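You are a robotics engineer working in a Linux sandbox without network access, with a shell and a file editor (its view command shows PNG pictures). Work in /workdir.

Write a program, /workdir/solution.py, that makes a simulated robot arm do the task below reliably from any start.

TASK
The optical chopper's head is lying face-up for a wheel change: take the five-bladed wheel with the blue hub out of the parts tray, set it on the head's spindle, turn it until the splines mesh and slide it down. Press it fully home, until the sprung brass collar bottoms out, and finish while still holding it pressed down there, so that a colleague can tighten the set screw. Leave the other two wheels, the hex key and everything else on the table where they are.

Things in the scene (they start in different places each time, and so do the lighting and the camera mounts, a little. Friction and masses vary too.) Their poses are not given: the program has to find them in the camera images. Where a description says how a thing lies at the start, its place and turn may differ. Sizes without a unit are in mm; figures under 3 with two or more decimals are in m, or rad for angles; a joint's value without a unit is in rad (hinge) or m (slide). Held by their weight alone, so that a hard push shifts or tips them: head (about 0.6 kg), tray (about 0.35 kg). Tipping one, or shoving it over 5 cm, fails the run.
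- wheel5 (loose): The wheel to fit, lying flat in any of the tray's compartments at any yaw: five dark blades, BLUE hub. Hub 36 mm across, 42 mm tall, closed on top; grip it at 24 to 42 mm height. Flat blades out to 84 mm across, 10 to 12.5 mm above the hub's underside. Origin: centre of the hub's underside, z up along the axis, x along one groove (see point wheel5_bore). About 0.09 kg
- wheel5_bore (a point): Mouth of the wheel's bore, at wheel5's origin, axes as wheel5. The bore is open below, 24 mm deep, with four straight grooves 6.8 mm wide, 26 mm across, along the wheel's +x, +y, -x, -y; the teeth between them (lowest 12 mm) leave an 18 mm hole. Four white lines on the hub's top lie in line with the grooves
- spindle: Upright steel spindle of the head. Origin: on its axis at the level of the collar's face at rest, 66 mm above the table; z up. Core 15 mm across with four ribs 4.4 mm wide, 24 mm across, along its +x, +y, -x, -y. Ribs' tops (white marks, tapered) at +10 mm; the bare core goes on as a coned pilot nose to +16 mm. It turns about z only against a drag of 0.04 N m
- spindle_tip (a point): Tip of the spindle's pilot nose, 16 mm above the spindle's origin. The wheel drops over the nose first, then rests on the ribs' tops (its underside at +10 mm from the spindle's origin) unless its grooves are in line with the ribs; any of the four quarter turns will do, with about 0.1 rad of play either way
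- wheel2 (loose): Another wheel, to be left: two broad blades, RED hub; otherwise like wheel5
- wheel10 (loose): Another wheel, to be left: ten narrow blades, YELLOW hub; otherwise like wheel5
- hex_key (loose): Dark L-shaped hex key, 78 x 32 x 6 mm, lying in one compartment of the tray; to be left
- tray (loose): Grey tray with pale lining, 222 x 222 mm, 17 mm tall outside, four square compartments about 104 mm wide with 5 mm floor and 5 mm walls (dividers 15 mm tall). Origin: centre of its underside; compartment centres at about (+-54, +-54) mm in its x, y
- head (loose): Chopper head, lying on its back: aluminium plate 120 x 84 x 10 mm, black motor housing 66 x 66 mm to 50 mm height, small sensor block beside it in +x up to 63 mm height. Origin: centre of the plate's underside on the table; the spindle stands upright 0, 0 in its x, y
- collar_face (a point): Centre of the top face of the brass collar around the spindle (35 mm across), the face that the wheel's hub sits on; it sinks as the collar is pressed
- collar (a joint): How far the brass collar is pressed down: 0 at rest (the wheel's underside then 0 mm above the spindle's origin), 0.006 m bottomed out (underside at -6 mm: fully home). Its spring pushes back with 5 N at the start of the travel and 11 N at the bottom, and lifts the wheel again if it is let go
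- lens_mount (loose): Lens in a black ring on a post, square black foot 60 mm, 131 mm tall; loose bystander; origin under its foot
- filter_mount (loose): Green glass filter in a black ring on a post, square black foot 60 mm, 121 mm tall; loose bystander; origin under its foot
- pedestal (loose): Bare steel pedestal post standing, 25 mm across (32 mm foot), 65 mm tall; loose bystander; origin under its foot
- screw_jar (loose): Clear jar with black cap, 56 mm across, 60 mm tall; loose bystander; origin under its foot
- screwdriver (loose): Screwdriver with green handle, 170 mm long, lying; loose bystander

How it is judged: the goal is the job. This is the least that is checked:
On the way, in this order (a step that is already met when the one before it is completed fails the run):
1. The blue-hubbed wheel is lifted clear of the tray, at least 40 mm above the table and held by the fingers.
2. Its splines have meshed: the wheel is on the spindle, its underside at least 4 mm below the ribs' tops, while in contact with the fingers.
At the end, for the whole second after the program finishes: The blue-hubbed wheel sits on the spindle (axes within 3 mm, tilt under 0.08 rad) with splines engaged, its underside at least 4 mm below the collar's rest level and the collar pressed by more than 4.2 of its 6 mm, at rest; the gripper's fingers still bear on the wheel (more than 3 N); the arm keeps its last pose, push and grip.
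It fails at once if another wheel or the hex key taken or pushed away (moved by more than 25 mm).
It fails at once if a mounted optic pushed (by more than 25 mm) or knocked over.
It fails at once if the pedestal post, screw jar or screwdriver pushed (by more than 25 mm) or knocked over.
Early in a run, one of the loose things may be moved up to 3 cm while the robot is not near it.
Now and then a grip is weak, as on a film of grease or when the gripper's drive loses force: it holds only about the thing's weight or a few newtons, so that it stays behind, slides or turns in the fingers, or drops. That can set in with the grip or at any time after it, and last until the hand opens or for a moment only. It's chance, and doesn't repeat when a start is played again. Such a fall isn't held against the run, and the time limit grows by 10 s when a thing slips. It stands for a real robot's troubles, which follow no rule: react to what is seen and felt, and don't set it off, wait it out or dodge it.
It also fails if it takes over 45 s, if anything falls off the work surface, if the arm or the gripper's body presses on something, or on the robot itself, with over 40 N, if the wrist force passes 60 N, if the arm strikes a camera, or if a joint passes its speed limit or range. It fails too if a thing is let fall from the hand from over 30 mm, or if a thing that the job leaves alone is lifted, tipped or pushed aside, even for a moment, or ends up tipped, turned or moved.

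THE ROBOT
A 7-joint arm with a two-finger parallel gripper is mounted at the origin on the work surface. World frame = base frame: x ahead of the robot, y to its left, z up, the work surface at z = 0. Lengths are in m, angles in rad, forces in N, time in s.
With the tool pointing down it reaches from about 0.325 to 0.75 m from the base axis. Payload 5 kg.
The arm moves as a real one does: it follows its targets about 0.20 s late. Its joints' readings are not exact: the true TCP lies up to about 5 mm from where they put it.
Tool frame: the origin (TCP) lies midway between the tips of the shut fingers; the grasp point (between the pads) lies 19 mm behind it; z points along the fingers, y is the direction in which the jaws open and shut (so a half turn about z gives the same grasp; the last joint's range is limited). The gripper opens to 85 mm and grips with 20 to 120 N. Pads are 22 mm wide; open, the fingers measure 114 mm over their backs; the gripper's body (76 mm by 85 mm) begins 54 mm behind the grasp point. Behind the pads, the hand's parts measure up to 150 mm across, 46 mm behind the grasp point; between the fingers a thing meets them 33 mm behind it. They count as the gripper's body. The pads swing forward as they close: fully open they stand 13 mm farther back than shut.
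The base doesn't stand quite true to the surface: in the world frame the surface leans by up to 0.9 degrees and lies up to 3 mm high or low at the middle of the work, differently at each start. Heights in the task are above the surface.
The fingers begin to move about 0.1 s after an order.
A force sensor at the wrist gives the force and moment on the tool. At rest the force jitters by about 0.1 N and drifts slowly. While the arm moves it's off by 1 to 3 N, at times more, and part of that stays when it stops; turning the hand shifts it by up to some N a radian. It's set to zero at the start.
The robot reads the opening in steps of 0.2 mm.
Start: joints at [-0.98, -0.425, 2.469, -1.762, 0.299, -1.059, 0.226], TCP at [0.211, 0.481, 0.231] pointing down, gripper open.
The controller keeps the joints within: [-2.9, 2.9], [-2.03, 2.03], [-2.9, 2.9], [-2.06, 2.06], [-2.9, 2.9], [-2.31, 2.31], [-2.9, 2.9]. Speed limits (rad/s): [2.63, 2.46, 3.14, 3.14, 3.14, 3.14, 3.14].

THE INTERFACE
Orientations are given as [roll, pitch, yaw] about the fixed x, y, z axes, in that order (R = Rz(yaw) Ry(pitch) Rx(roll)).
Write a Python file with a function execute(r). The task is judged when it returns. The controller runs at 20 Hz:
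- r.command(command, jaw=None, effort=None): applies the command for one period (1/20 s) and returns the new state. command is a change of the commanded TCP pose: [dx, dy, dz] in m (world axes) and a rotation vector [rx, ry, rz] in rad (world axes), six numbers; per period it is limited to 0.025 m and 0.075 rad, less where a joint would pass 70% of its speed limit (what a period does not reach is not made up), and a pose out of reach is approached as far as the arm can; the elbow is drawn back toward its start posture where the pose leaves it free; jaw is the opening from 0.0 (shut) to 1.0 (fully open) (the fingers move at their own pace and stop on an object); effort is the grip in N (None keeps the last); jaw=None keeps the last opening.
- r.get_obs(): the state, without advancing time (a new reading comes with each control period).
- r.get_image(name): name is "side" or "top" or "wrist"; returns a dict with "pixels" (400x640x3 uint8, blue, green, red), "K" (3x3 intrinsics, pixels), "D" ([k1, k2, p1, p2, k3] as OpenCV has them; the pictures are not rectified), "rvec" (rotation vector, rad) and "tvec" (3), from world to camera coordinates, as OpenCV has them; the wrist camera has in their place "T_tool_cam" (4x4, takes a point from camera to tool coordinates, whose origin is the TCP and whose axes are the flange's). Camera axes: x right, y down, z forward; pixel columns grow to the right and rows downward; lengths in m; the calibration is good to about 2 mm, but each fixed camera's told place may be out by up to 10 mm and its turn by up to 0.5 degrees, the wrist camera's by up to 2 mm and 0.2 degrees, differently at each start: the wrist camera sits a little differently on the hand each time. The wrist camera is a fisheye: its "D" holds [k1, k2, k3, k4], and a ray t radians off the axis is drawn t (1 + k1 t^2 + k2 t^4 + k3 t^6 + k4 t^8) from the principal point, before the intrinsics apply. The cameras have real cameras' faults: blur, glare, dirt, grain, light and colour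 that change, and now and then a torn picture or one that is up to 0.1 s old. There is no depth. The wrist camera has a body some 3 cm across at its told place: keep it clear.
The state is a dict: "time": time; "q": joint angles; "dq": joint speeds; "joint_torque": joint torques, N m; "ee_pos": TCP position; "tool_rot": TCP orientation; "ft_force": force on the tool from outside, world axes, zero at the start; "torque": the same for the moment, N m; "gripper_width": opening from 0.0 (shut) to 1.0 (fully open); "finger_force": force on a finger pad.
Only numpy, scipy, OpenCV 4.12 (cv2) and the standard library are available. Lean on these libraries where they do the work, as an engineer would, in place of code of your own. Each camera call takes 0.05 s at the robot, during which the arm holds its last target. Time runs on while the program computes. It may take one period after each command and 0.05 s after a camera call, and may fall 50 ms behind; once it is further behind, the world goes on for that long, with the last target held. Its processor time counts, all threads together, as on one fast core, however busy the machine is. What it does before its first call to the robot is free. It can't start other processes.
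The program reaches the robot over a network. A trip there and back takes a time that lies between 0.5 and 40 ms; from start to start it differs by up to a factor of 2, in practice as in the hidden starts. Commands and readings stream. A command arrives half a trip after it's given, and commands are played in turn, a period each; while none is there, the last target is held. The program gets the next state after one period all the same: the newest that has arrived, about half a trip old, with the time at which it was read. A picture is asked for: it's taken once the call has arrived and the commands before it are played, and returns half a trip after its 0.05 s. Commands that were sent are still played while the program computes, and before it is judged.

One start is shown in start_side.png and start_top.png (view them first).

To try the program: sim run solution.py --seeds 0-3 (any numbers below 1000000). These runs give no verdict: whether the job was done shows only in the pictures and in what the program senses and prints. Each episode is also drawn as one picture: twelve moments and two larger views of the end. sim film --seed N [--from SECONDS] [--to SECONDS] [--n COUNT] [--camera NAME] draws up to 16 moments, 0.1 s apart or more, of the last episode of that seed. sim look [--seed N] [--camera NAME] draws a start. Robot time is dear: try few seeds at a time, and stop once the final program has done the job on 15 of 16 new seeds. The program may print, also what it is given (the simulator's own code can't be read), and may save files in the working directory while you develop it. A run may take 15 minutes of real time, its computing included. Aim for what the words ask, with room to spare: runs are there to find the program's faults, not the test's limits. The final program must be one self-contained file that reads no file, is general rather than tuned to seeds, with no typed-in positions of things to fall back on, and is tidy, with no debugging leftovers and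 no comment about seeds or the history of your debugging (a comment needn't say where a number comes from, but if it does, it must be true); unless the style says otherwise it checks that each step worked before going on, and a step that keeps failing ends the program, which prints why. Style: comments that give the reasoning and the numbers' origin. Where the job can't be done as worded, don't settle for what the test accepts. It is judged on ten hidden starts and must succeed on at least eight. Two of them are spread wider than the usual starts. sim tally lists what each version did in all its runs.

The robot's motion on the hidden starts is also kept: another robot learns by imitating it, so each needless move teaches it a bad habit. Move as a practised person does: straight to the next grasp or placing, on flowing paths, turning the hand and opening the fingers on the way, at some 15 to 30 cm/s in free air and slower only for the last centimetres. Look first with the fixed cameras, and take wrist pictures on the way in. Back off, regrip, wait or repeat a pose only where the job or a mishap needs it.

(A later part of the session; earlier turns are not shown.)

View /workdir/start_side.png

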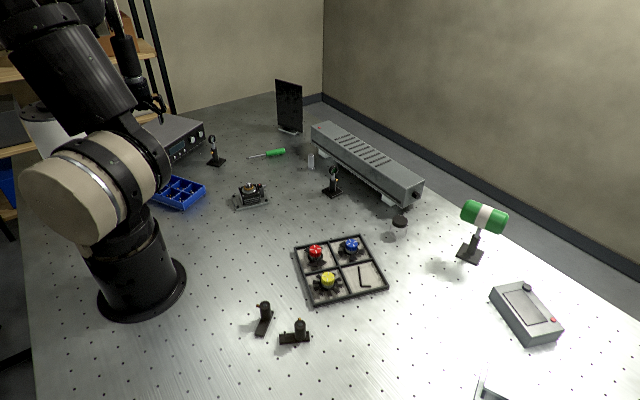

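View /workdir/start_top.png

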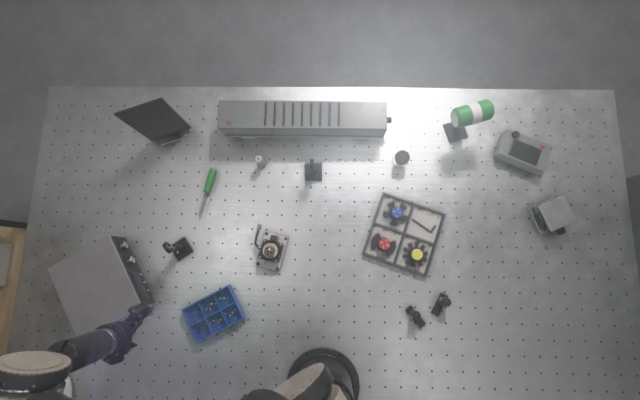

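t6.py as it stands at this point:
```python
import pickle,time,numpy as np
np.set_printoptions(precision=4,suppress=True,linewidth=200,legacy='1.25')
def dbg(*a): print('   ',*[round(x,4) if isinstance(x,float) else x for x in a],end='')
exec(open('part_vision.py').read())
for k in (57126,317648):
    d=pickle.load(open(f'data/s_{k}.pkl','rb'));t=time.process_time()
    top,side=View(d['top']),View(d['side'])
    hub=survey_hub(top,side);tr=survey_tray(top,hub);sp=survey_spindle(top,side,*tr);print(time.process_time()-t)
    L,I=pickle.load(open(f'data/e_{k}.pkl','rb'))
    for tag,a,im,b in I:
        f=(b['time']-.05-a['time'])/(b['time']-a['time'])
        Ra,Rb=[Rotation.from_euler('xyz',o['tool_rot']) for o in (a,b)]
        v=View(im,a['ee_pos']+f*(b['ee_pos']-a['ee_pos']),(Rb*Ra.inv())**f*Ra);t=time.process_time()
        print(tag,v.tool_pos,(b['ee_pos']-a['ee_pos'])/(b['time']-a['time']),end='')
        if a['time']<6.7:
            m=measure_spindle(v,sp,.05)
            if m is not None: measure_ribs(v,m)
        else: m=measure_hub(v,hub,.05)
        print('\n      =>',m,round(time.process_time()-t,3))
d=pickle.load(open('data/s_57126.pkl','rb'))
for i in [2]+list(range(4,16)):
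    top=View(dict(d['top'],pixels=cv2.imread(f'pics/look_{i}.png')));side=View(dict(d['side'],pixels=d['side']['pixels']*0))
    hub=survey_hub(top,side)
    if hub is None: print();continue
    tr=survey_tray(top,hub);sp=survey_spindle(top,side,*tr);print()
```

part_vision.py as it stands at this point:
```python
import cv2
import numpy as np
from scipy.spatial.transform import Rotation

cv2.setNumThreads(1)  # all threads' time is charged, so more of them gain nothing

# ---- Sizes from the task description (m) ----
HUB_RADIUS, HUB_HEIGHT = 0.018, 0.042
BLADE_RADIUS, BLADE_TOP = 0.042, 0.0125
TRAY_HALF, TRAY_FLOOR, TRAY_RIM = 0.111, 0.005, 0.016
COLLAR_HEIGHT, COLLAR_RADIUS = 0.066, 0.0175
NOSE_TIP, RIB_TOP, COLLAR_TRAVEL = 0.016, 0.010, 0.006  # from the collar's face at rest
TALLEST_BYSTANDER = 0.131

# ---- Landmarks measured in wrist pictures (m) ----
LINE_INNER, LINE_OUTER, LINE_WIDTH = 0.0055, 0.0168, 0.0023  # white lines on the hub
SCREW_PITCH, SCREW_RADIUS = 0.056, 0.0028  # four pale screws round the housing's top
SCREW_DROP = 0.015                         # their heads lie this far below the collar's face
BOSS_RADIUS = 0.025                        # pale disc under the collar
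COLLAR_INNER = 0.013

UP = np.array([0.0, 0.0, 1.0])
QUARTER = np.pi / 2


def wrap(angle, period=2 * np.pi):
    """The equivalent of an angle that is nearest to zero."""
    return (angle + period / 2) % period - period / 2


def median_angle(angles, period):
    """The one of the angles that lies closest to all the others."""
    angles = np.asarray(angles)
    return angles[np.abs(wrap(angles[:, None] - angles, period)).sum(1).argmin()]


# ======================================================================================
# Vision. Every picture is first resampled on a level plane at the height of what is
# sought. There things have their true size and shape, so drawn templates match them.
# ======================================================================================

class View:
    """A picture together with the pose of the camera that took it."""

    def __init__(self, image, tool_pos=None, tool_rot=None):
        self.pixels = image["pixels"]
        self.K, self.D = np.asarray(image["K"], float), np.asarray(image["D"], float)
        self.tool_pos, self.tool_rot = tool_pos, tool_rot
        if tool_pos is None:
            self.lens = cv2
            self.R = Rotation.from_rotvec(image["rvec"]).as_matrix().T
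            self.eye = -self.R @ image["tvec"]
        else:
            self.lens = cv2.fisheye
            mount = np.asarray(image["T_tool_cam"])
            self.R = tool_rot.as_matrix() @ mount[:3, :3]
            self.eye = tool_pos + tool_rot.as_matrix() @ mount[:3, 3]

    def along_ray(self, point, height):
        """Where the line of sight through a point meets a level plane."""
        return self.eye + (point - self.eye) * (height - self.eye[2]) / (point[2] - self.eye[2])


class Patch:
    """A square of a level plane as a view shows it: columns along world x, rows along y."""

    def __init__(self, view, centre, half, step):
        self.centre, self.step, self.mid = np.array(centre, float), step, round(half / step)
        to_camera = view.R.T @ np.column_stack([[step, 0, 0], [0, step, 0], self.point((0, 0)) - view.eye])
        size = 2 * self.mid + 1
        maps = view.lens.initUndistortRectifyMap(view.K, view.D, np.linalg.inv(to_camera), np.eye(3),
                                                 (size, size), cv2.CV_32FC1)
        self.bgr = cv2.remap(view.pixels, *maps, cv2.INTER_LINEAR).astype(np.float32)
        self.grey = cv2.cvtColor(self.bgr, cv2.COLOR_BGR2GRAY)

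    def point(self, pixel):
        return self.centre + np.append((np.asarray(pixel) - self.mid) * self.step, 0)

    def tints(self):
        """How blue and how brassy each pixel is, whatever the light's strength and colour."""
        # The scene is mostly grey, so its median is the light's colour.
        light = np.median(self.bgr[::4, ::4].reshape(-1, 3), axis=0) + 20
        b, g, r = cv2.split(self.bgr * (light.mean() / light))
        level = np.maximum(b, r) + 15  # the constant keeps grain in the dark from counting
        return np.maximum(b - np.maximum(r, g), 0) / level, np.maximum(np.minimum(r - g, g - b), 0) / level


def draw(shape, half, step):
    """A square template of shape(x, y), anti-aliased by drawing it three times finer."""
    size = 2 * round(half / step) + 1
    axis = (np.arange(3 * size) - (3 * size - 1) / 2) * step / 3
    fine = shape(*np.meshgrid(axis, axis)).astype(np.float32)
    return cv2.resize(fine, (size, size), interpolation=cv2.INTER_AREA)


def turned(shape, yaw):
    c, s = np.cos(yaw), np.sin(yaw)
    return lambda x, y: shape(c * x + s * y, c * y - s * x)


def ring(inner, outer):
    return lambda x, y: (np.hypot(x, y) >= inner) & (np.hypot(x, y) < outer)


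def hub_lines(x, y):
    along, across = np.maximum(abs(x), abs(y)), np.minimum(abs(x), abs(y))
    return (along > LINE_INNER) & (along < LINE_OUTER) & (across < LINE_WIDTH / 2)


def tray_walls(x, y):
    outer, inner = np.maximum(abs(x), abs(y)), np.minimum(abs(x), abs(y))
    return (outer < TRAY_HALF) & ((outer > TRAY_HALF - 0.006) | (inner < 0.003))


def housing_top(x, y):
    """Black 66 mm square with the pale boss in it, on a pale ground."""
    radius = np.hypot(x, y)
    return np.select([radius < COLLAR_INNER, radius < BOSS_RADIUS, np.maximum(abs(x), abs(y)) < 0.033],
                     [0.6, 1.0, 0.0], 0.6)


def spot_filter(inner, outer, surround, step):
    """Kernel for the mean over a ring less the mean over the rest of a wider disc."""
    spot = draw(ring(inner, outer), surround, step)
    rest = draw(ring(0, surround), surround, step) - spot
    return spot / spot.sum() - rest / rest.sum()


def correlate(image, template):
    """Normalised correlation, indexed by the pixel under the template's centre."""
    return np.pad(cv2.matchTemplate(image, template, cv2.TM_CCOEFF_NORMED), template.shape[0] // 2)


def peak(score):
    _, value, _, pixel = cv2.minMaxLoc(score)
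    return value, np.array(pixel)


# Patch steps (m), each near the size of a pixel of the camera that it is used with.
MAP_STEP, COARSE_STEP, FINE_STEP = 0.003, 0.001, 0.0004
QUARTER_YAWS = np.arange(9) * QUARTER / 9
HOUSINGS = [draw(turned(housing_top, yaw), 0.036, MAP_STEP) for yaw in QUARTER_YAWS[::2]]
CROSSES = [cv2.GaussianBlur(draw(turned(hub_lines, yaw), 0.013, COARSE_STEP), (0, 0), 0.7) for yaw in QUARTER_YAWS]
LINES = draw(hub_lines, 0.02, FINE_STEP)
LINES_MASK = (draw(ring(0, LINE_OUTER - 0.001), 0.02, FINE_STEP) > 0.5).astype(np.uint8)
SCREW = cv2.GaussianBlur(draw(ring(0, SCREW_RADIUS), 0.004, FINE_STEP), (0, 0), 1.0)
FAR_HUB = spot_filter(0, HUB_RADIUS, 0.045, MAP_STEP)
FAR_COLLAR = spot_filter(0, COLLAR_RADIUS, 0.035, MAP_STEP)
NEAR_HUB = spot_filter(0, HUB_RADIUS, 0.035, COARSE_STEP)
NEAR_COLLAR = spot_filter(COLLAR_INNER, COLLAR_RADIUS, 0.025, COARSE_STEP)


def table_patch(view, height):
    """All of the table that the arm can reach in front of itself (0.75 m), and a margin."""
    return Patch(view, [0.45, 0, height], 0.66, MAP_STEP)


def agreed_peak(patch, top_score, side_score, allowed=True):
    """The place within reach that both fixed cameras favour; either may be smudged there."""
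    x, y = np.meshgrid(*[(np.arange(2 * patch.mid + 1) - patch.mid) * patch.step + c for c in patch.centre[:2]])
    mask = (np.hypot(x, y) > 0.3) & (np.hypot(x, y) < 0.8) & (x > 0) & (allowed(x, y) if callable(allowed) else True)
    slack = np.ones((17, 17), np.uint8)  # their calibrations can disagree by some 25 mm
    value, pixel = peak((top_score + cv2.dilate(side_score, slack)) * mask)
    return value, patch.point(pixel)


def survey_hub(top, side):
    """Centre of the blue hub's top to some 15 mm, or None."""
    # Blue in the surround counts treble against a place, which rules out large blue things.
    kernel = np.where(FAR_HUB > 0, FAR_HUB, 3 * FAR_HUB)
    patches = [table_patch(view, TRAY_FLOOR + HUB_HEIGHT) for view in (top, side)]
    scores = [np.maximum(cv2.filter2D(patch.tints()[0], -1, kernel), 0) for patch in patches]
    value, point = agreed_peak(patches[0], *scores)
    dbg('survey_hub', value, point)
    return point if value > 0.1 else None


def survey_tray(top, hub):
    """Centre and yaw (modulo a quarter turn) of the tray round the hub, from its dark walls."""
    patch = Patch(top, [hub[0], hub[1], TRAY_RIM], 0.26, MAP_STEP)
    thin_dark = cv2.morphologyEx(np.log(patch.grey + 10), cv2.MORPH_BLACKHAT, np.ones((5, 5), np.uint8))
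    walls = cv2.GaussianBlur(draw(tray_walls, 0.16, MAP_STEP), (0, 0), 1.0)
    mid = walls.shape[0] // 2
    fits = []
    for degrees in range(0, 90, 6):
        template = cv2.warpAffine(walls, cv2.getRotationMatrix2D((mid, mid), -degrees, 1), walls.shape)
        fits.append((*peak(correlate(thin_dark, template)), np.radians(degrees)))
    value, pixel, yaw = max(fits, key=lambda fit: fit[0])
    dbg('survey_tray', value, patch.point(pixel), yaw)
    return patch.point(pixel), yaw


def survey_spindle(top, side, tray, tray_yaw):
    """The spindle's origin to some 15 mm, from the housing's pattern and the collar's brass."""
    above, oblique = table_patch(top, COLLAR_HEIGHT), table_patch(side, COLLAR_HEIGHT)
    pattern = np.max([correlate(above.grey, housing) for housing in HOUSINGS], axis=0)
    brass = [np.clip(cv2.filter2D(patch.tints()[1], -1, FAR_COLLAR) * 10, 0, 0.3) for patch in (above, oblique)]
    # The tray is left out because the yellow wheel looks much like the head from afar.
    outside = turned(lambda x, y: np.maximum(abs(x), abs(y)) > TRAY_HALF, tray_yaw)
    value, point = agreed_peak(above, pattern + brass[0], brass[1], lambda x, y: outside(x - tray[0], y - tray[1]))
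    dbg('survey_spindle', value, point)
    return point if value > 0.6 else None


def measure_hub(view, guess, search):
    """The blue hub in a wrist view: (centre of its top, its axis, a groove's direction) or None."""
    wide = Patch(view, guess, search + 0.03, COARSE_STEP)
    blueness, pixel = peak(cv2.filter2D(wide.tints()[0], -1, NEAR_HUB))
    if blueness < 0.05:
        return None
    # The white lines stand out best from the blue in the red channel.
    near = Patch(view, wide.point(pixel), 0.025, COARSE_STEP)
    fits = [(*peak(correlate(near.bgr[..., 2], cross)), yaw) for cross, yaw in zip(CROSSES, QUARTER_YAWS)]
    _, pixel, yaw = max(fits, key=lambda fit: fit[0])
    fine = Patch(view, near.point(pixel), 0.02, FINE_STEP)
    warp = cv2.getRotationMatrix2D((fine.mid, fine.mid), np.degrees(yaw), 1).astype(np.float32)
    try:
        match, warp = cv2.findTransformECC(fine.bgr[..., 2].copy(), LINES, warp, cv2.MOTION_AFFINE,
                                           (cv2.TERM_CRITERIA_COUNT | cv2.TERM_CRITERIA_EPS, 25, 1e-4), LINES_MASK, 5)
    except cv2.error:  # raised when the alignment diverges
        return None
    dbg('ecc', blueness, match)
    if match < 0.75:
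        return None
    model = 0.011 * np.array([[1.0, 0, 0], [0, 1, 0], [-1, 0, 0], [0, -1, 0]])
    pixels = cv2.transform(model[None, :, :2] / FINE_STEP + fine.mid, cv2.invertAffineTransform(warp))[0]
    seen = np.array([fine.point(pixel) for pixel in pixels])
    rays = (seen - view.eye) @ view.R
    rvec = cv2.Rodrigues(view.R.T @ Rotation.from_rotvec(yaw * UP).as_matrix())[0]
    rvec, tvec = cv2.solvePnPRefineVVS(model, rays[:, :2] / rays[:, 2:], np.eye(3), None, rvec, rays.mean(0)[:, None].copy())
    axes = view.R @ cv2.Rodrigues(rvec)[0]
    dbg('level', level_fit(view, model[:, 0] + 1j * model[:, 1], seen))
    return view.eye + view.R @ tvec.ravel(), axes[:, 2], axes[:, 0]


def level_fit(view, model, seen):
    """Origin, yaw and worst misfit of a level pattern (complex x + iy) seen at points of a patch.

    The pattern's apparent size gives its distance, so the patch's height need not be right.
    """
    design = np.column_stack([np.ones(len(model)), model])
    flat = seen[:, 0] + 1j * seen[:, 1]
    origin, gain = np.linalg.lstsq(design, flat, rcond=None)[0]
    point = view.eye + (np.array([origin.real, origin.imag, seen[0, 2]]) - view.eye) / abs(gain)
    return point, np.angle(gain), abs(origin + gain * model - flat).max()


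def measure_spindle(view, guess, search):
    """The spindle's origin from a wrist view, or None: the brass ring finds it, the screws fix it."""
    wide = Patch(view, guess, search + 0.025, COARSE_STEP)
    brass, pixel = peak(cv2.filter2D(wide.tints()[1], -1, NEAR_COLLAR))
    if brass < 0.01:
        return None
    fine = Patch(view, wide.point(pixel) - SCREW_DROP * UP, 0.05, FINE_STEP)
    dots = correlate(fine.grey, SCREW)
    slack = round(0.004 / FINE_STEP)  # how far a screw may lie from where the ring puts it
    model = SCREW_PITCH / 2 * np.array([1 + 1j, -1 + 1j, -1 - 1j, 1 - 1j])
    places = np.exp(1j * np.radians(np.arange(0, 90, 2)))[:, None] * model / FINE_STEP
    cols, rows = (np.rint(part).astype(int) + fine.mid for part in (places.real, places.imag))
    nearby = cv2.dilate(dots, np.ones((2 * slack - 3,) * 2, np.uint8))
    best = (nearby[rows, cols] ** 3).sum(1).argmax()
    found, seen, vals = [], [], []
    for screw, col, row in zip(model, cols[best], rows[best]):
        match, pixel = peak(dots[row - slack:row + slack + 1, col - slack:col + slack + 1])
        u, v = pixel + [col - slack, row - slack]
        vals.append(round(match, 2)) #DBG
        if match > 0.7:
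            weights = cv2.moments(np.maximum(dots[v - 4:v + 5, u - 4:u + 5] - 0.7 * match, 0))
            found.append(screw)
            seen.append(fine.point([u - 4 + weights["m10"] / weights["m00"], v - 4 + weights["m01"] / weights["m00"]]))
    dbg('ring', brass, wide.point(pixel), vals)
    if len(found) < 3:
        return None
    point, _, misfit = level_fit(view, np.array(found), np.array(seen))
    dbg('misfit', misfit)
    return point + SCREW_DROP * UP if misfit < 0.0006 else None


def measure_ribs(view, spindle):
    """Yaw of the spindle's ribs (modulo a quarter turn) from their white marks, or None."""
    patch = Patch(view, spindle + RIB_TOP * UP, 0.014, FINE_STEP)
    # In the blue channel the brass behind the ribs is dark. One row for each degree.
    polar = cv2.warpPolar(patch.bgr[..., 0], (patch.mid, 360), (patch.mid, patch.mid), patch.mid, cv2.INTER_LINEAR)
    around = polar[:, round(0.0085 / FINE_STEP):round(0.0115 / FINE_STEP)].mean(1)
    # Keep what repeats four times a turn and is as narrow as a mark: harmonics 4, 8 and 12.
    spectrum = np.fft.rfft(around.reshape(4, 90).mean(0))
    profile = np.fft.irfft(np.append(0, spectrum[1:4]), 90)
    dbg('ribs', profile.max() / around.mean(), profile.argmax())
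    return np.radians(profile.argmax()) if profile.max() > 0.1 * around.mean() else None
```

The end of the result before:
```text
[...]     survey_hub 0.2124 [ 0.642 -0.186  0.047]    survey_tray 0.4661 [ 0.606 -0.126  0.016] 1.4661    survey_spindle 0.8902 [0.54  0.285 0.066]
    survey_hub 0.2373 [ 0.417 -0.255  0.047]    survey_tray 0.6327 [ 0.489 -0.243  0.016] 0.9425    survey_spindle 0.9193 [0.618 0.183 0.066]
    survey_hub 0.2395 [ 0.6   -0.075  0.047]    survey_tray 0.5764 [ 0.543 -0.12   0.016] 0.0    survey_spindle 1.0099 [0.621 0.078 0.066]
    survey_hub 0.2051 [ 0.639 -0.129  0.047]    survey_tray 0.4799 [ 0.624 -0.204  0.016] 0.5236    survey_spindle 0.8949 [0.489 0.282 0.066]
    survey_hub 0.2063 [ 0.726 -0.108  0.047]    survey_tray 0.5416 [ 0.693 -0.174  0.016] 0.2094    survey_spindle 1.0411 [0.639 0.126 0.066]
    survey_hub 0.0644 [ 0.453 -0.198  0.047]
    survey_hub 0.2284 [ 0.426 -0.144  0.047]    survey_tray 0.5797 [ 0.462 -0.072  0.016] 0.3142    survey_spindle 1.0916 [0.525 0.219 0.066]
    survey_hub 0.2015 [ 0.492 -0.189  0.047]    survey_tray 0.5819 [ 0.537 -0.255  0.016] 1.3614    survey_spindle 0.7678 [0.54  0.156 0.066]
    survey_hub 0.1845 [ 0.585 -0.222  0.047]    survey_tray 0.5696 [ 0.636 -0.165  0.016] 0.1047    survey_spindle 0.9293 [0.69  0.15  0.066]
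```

```bash
cd /workdir; python3 - <<'E'
s=open('part_vision.py').read()
s=s.replace("SCREW_PITCH, SCREW_RADIUS = 0.056","SCREW_PITCH, SCREW_RADIUS = 0.054").replace("value > 0.1 else","value > 0.05 else")
s=s.replace("""    dbg('level', level_fit(view, model[:, 0] + 1j * model[:, 1], seen))
    return view.eye + view.R @ tvec.ravel(), axes[:, 2], axes[:, 0]
""","""    dbg('axis', axes[:, 2])
    if axes[2, 2] < np.cos(0.2):
        return view.eye + view.R @ tvec.ravel(), axes[:, 2], axes[:, 0]
    top, yaw, _ = level_fit(view, model[:, 0] + 1j * model[:, 1], seen)
    return top, UP, np.array([np.cos(yaw), np.sin(yaw), 0])
""")
open('part_vision.py','w').write(s)
E
cat > part_motion.py <<'E'


# ======================================================================================
# Motion
# ======================================================================================

PERIOD = 0.05
CRUISE_SPEED, ACCELERATION, TURN_SPEED = 0.27, 0.7, 1.0  # m/s, m/s^2, rad/s
JAW_SPAN = 0.085
# The arm follows a blend of its past targets. Fitted to logged moves: nothing for
# 0.11 s, then two first-order lags of 0.06 s.
LAGS = np.arange(0.11, 0.6, 0.01)
LAG_WEIGHTS = (LAGS - 0.11) * np.exp(-LAGS / 0.06)


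def pointing_down(yaw):
    return Rotation.from_euler("xyz", [np.pi, 0, yaw])


def heading(vector):
    return np.arctan2(vector[1], vector[0])


def limited(vector, length):
    return vector * min(1.0, length / max(np.linalg.norm(vector), 1e-12))


def ease(u):
    u = np.clip(u, 0, 1)
    return u * u * (3 - 2 * u)


class Arm:
    """The robot, commanded in absolute poses."""

    def __init__(self, robot):
        self.robot = robot
        self.read(robot.get_obs())
        self.aim_pos, self.aim_rot = self.pos, self.rot    # the pose last asked for
        self.sent_pos, self.sent_rot = self.pos, self.rot  # the sum of all steps sent
        self.log = [(-np.inf, self.pos, self.rot.as_quat())]
        self.trim = np.zeros(6)

    def read(self, state):
        self.time, self.pos = state["time"], np.array(state["ee_pos"])
        self.rot, self.yaw = Rotation.from_euler("xyz", state["tool_rot"]), state["tool_rot"][2]
        self.force, self.squeeze = np.array(state["ft_force"]), state["finger_force"]
        self.opening = state["gripper_width"] * JAW_SPAN

    def step(self, pos=None, rot=None, jaw=None, effort=None, free=False):
        """One period toward a pose (by default the last one). In free air errors are trimmed out."""
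        self.aim_pos = self.aim_pos if pos is None else np.array(pos)
        self.aim_rot = self.aim_rot if rot is None else rot
        move = limited(self.aim_pos - self.trim[:3] - self.sent_pos, 0.025)
        turn = limited((Rotation.from_rotvec(-self.trim[3:]) * self.aim_rot * self.sent_rot.inv()).as_rotvec(), 0.075)
        self.sent_pos, self.sent_rot = self.sent_pos + move, Rotation.from_rotvec(turn) * self.sent_rot
        self.log = self.log[-20:] + [(self.time, self.sent_pos, self.sent_rot.as_quat())]
        self.read(self.robot.command([*move, *turn], jaw=jaw, effort=effort))
        tick(self) #DBG
        if free:
            # The controller drops parts of steps near joint limits and the arm sags a little.
            # Either shows as a gap between the arm and where its lag alone would leave it.
            times, places, quats = map(np.array, zip(*self.log))
            past = np.maximum(np.searchsorted(times, self.time - LAGS) - 1, 0)
            gap = np.append(self.pos - np.average(places[past], 0, LAG_WEIGHTS),
                            (self.rot * Rotation.from_quat(quats[past]).mean(LAG_WEIGHTS).inv()).as_rotvec())
            self.trim += 0.15 * (gap - self.trim)

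    def look(self, camera="wrist"):
        time, pos, rot = self.time, self.pos, self.rot
        image = self.robot.get_image(camera)
        self.read(self.robot.get_obs())
        if camera != "wrist":
            return View(image)
        # The picture was taken one period before the state that comes back with it.
        share = max(0.0, 1 - PERIOD / max(self.time - time, PERIOD))
        view = View(image, pos + share * (self.pos - pos), (self.rot * rot.inv()) ** share * rot)
        view.velocity = (self.pos - pos) / max(self.time - time, PERIOD)
        return view


def arch(start, end, height, rise, fall):
    """Points of a path: straight up by `rise`, across at `height`, straight down by `fall`.

    The corners are rounded. A start above `height` glides down along the way.
    """
    u = np.linspace(0, 1, 60)[:, None]
    track = start[:2] + u * (end[:2] - start[:2])
    # Within 0.49 m of the base the elbow meets its limit and swings out, so a straight
    # track that would cut in there is bowed outward just enough.
    radius = np.linalg.norm(track, axis=1, keepdims=True)
    bow = radius[0] + u * (radius[-1] - radius[0]) - radius
    shortfall = min(0.49, radius[0, 0], radius[-1, 0]) - radius
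    track = track * (1 + np.clip((shortfall / (bow + 1e-6)).max(), 0, 1) * bow / radius)

    span = max(np.linalg.norm(end[:2] - start[:2]), 1e-6)
    corner = min(0.085, span / 2)

    def bezier(a, b, c):
        return (1 - u) ** 2 * a + 2 * u * (1 - u) * b + u ** 2 * c

    if start[2] < height:
        first = bezier([0, min(start[2] + rise, height)], [0, height], [corner, height])
    else:
        first = bezier([0, start[2]], [(span - corner) / 2, height], [span - corner, height])
    last = bezier([span - corner, height], [span, height], [span, min(end[2] + fall, height)])
    outline = np.vstack([[0, start[2]], first, last, [span, end[2]]])
    length = np.append(0, np.linalg.norm(np.diff(outline, axis=0), axis=1).cumsum())
    across, z = (np.interp(np.linspace(0, length[-1], 300), length, column) for column in outline.T)
    return np.column_stack([*(np.interp(across / span, u[:, 0], column) for column in track.T), z])


def timetable(points, end_speed):
    """When to pass each point: speed up, cruise, and slow down over the last centimetres."""
    pieces = np.linalg.norm(np.diff(points, axis=0), axis=1) + 1e-9
    done = pieces.cumsum() - pieces / 2
    left = pieces.sum() - done
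    speed = np.minimum(np.minimum(np.sqrt(2 * ACCELERATION * done), CRUISE_SPEED), np.sqrt(end_speed ** 2 + 0.3 * left))
    return np.append(0, (pieces / speed).cumsum())


def travel(arm, points, goal, wants_picture, use_picture, check=lambda: None, jaw=None, end_speed=0.0):
    """Follow a path, turning on the way, while wrist pictures refine the pose goal() at its end."""
    times = timetable(points, end_speed)
    start_rot, planned_rot = arm.aim_rot, goal()[1]
    turn = planned_rot * start_rot.inv()
    # The turn is done after 80 % of the time; eased, it peaks at 1.5 times its mean speed.
    times *= max(1.0, 1.5 * turn.magnitude() / TURN_SPEED / (0.8 * times[-1]))
    shift, shift_rate = np.zeros(6), np.zeros(6)
    clock, last_picture = 0.0, -np.inf
    while clock < times[-1]:
        # A picture holds the target for about 0.075 s. Half of that is made up before it
        # and half after it, so that the hand keeps its pace.
        picture = arm.time - last_picture > 0.14 and wants_picture(times[-1] - clock)
        clock += PERIOD + 0.035 * picture
        pos, rot = goal()
        error = np.append(pos - points[-1], (rot * planned_rot.inv()).as_rotvec()) - shift
        wanted = np.append(limited(0.3 * error[:3], 0.004), limited(0.3 * error[3:], TURN_SPEED * PERIOD))
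        shift_rate += 0.6 * (wanted - shift_rate)
        shift += shift_rate
        arm.step([np.interp(clock, times, column) for column in points.T] + shift[:3],
                 Rotation.from_rotvec(shift[3:]) * turn ** ease(clock / (0.8 * times[-1])) * start_rot, jaw, free=True)
        check()
        if picture:
            use_picture(arm.look())
            clock, last_picture = min(clock + 0.035, times[-1] - 1e-6), arm.time
E
cat > part_task.py <<'E'


def execute(r):
    arm = Arm(r)
    top, side = arm.look('top'), arm.look('side')
    hub = survey_hub(top, side); tray, ty = survey_tray(top, hub); sp = survey_spindle(top, side, tray, ty)
    S = dict(hub=hub, sp=sp, rib=None, g=None); H = []; G = []; P = []
    yaw = heading(sp - hub) - 0.9
    def use(v):
        m = measure_hub(v, S['hub'], .05); dbg('HUB', v.tool_pos, v.velocity, m)
        if m is not None:
            H.append(m[0] if np.linalg.norm(v.velocity[:2]) < .06 else v.along_ray(m[0], .047))
            S['hub'] = np.median(H[-3:], 0)
    goal = lambda: (S['hub'] - .024 * UP, pointing_down(yaw))
    travel(arm, arch(arm.pos, goal()[0], .15, 0, .04), goal, lambda t: t < 1.6, use, jaw=.8)
    for i in range(30):
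        if np.linalg.norm(arm.pos - goal()[0]) < .002: break
        arm.step(*goal(), free=True)
    arm.step(jaw=0, effort=80); use(arm.look())
    for i in range(10): arm.step()
    def use2(v):
        m = measure_hub(v, v.tool_pos + .024 * UP, .005)
        if m is not None:
            G.append(np.r_[v.tool_rot.inv().apply(m[0] - v.tool_pos), wrap(heading(m[2]) - v.tool_rot.as_euler('xyz')[2], QUARTER)]); dbg('HAND', G[-1])
        if np.linalg.norm((v.tool_pos - S['sp'])[:2]) < .22:
            m = measure_spindle(v, S['sp'], .05); dbg('SP', v.tool_rot.inv().apply(S['sp'] - v.tool_pos), v.velocity, m)
            if m is not None:
                P.append(m); S['sp'] = np.median(P[-3:], 0); rb = measure_ribs(v, m)
                if rb is not None and np.linalg.norm((v.tool_pos - S['sp'])[:2]) > .05: S['rib'] = rb
    use2(arm.look())
    def goal2():
        g = np.median(G[-5:], 0)
        R = pointing_down(yaw if S['rib'] is None else yaw + wrap(S['rib'] - G[-1][3] - yaw, QUARTER))
        return S['sp'] + (.042 + .024) * UP - R.apply(g[:3]), R
    travel(arm, arch(arm.aim_pos, goal2()[0], .163, .02, .004), goal2, lambda t: True, use2)
    for i in range(8): arm.step(*goal2(), free=True)
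    sp = S['sp']; use2(arm.look()); f0 = arm.force
    for i in range(90):
        arm.step(arm.aim_pos - .0005 * UP)
        dbg('DOWN', (arm.pos - sp) * 1e3, (arm.pos[2] - G[-1][2] - .042 - sp[2]) * 1e3, (arm.pos - arm.aim_pos) * 1e3, arm.force - f0)
        if (arm.force - f0)[2] > 16: break
    for i in range(10):
        arm.step(); dbg('HOLD', (arm.pos[2] - G[-1][2] - .042 - sp[2]) * 1e3, (arm.pos - arm.aim_pos) * 1e3, arm.force - f0)
    use2(arm.look())
E
cat > harness.py <<'E'

import pickle, traceback
np.set_printoptions(precision=4,suppress=True,linewidth=250,legacy='1.25')
_L=[];_S=[];_I=[];_T=[];_now=[0]
def dbg(*a): _L.append((_now[0],a))
def tick(a): _T.append((a.time,a.aim_pos,a.trim.copy()))
class _W:
    def __init__(s,r): s.r=r; s.o=None
    def get_obs(s):
        s.o=s.r.get_obs(); _now[0]=s.o['time']; return s.o
    def command(s,c,jaw=None,effort=None):
        s.o=s.r.command(c,jaw=jaw,effort=effort); _now[0]=s.o['time']; _S.append((c,jaw,effort,s.o)); return s.o
    def get_image(s,n):
        a=s.o; im=s.r.get_image(n); _I.append((n,a,im,s.get_obs())); return im
_exec=execute
def execute(r):
    try: _exec(_W(r))
    except Exception: print(traceback.format_exc())
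    pickle.dump((_L,_S,_I,_T),open('data/r_%s.pkl'%_TAG,'wb'))
E
cat > go.sh <<'E'
#!/bin/bash
# usage: go.sh seed...   (logged development build)
for s in "$@"; do
 (cat part_vision.py part_motion.py part_task.py harness.py $EXTRA; echo "_TAG='$s'") > dev.py
 sim run dev.py --seeds $s | grep -v '^1 run'
done
E
cat > log.py <<'E'
import pickle,sys,numpy as np
np.set_printoptions(precision=4,suppress=True,linewidth=250,legacy='1.25')
L,S,I,T=pickle.load(open(f'data/r_{sys.argv[1]}.pkl','rb'))
if sys.argv[2:3]==['s']:
    for (c,j,e,o),t in zip(S,T):
        if float(sys.argv[3])<=o['time']<=float(sys.argv[4]): print('%.2f'%o['time'],(o['ee_pos']*1e3).round(1),'%.3f'%o['tool_rot'][2],'err',((o['ee_pos']-t[1])*1e3).round(1),'trim',(t[2]*1e3).round(1),'F',o['ft_force'].round(1),'Mz %.3f w %.1f ff %.0f'%(o['torque'][2],o['gripper_width']*85,o['finger_force']),j)
else:
    for t,a in L:
        if len(sys.argv)==2 or a[0] in sys.argv[2:]: print('%.2f'%t,*[round(x,4) if isinstance(x,float) else x for x in a])
E
chmod +x go.sh; ./go.sh 2; python3 log.py 2; python3 log.py 2 s 4 7
```

```text
seed 2: stopped at 13.78 s: the force at the wrist passed 60 N (13.78 s, 0.11 s of it while the program computed)
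  peaks (forces smoothed over 0.04 s; joint_speed as a share of its limit): {'wrist_N': 60.19, 'joint_speed': 0.26}
seed 2 drawn, picture: /workdir/pics/film_5_2.png
Traceback (most recent call last):
  File "/workdir/log.py", line 3, in <module>
    L,S,I,T=pickle.load(open(f'data/r_{sys.argv[1]}.pkl','rb'))
                        ~~~~^^^^^^^^^^^^^^^^^^^^^^^^^^^^^^^^^^
FileNotFoundError: [Errno 2] No such file or directory: 'data/r_2.pkl'
Traceback (most recent call last):
  File "/workdir/log.py", line 3, in <module>
    L,S,I,T=pickle.load(open(f'data/r_{sys.argv[1]}.pkl','rb'))
                        ~~~~^^^^^^^^^^^^^^^^^^^^^^^^^^^^^^^^^^
FileNotFoundError: [Errno 2] No such file or directory: 'data/r_2.pkl'
```

View /workdir/pics/film_5_2.png

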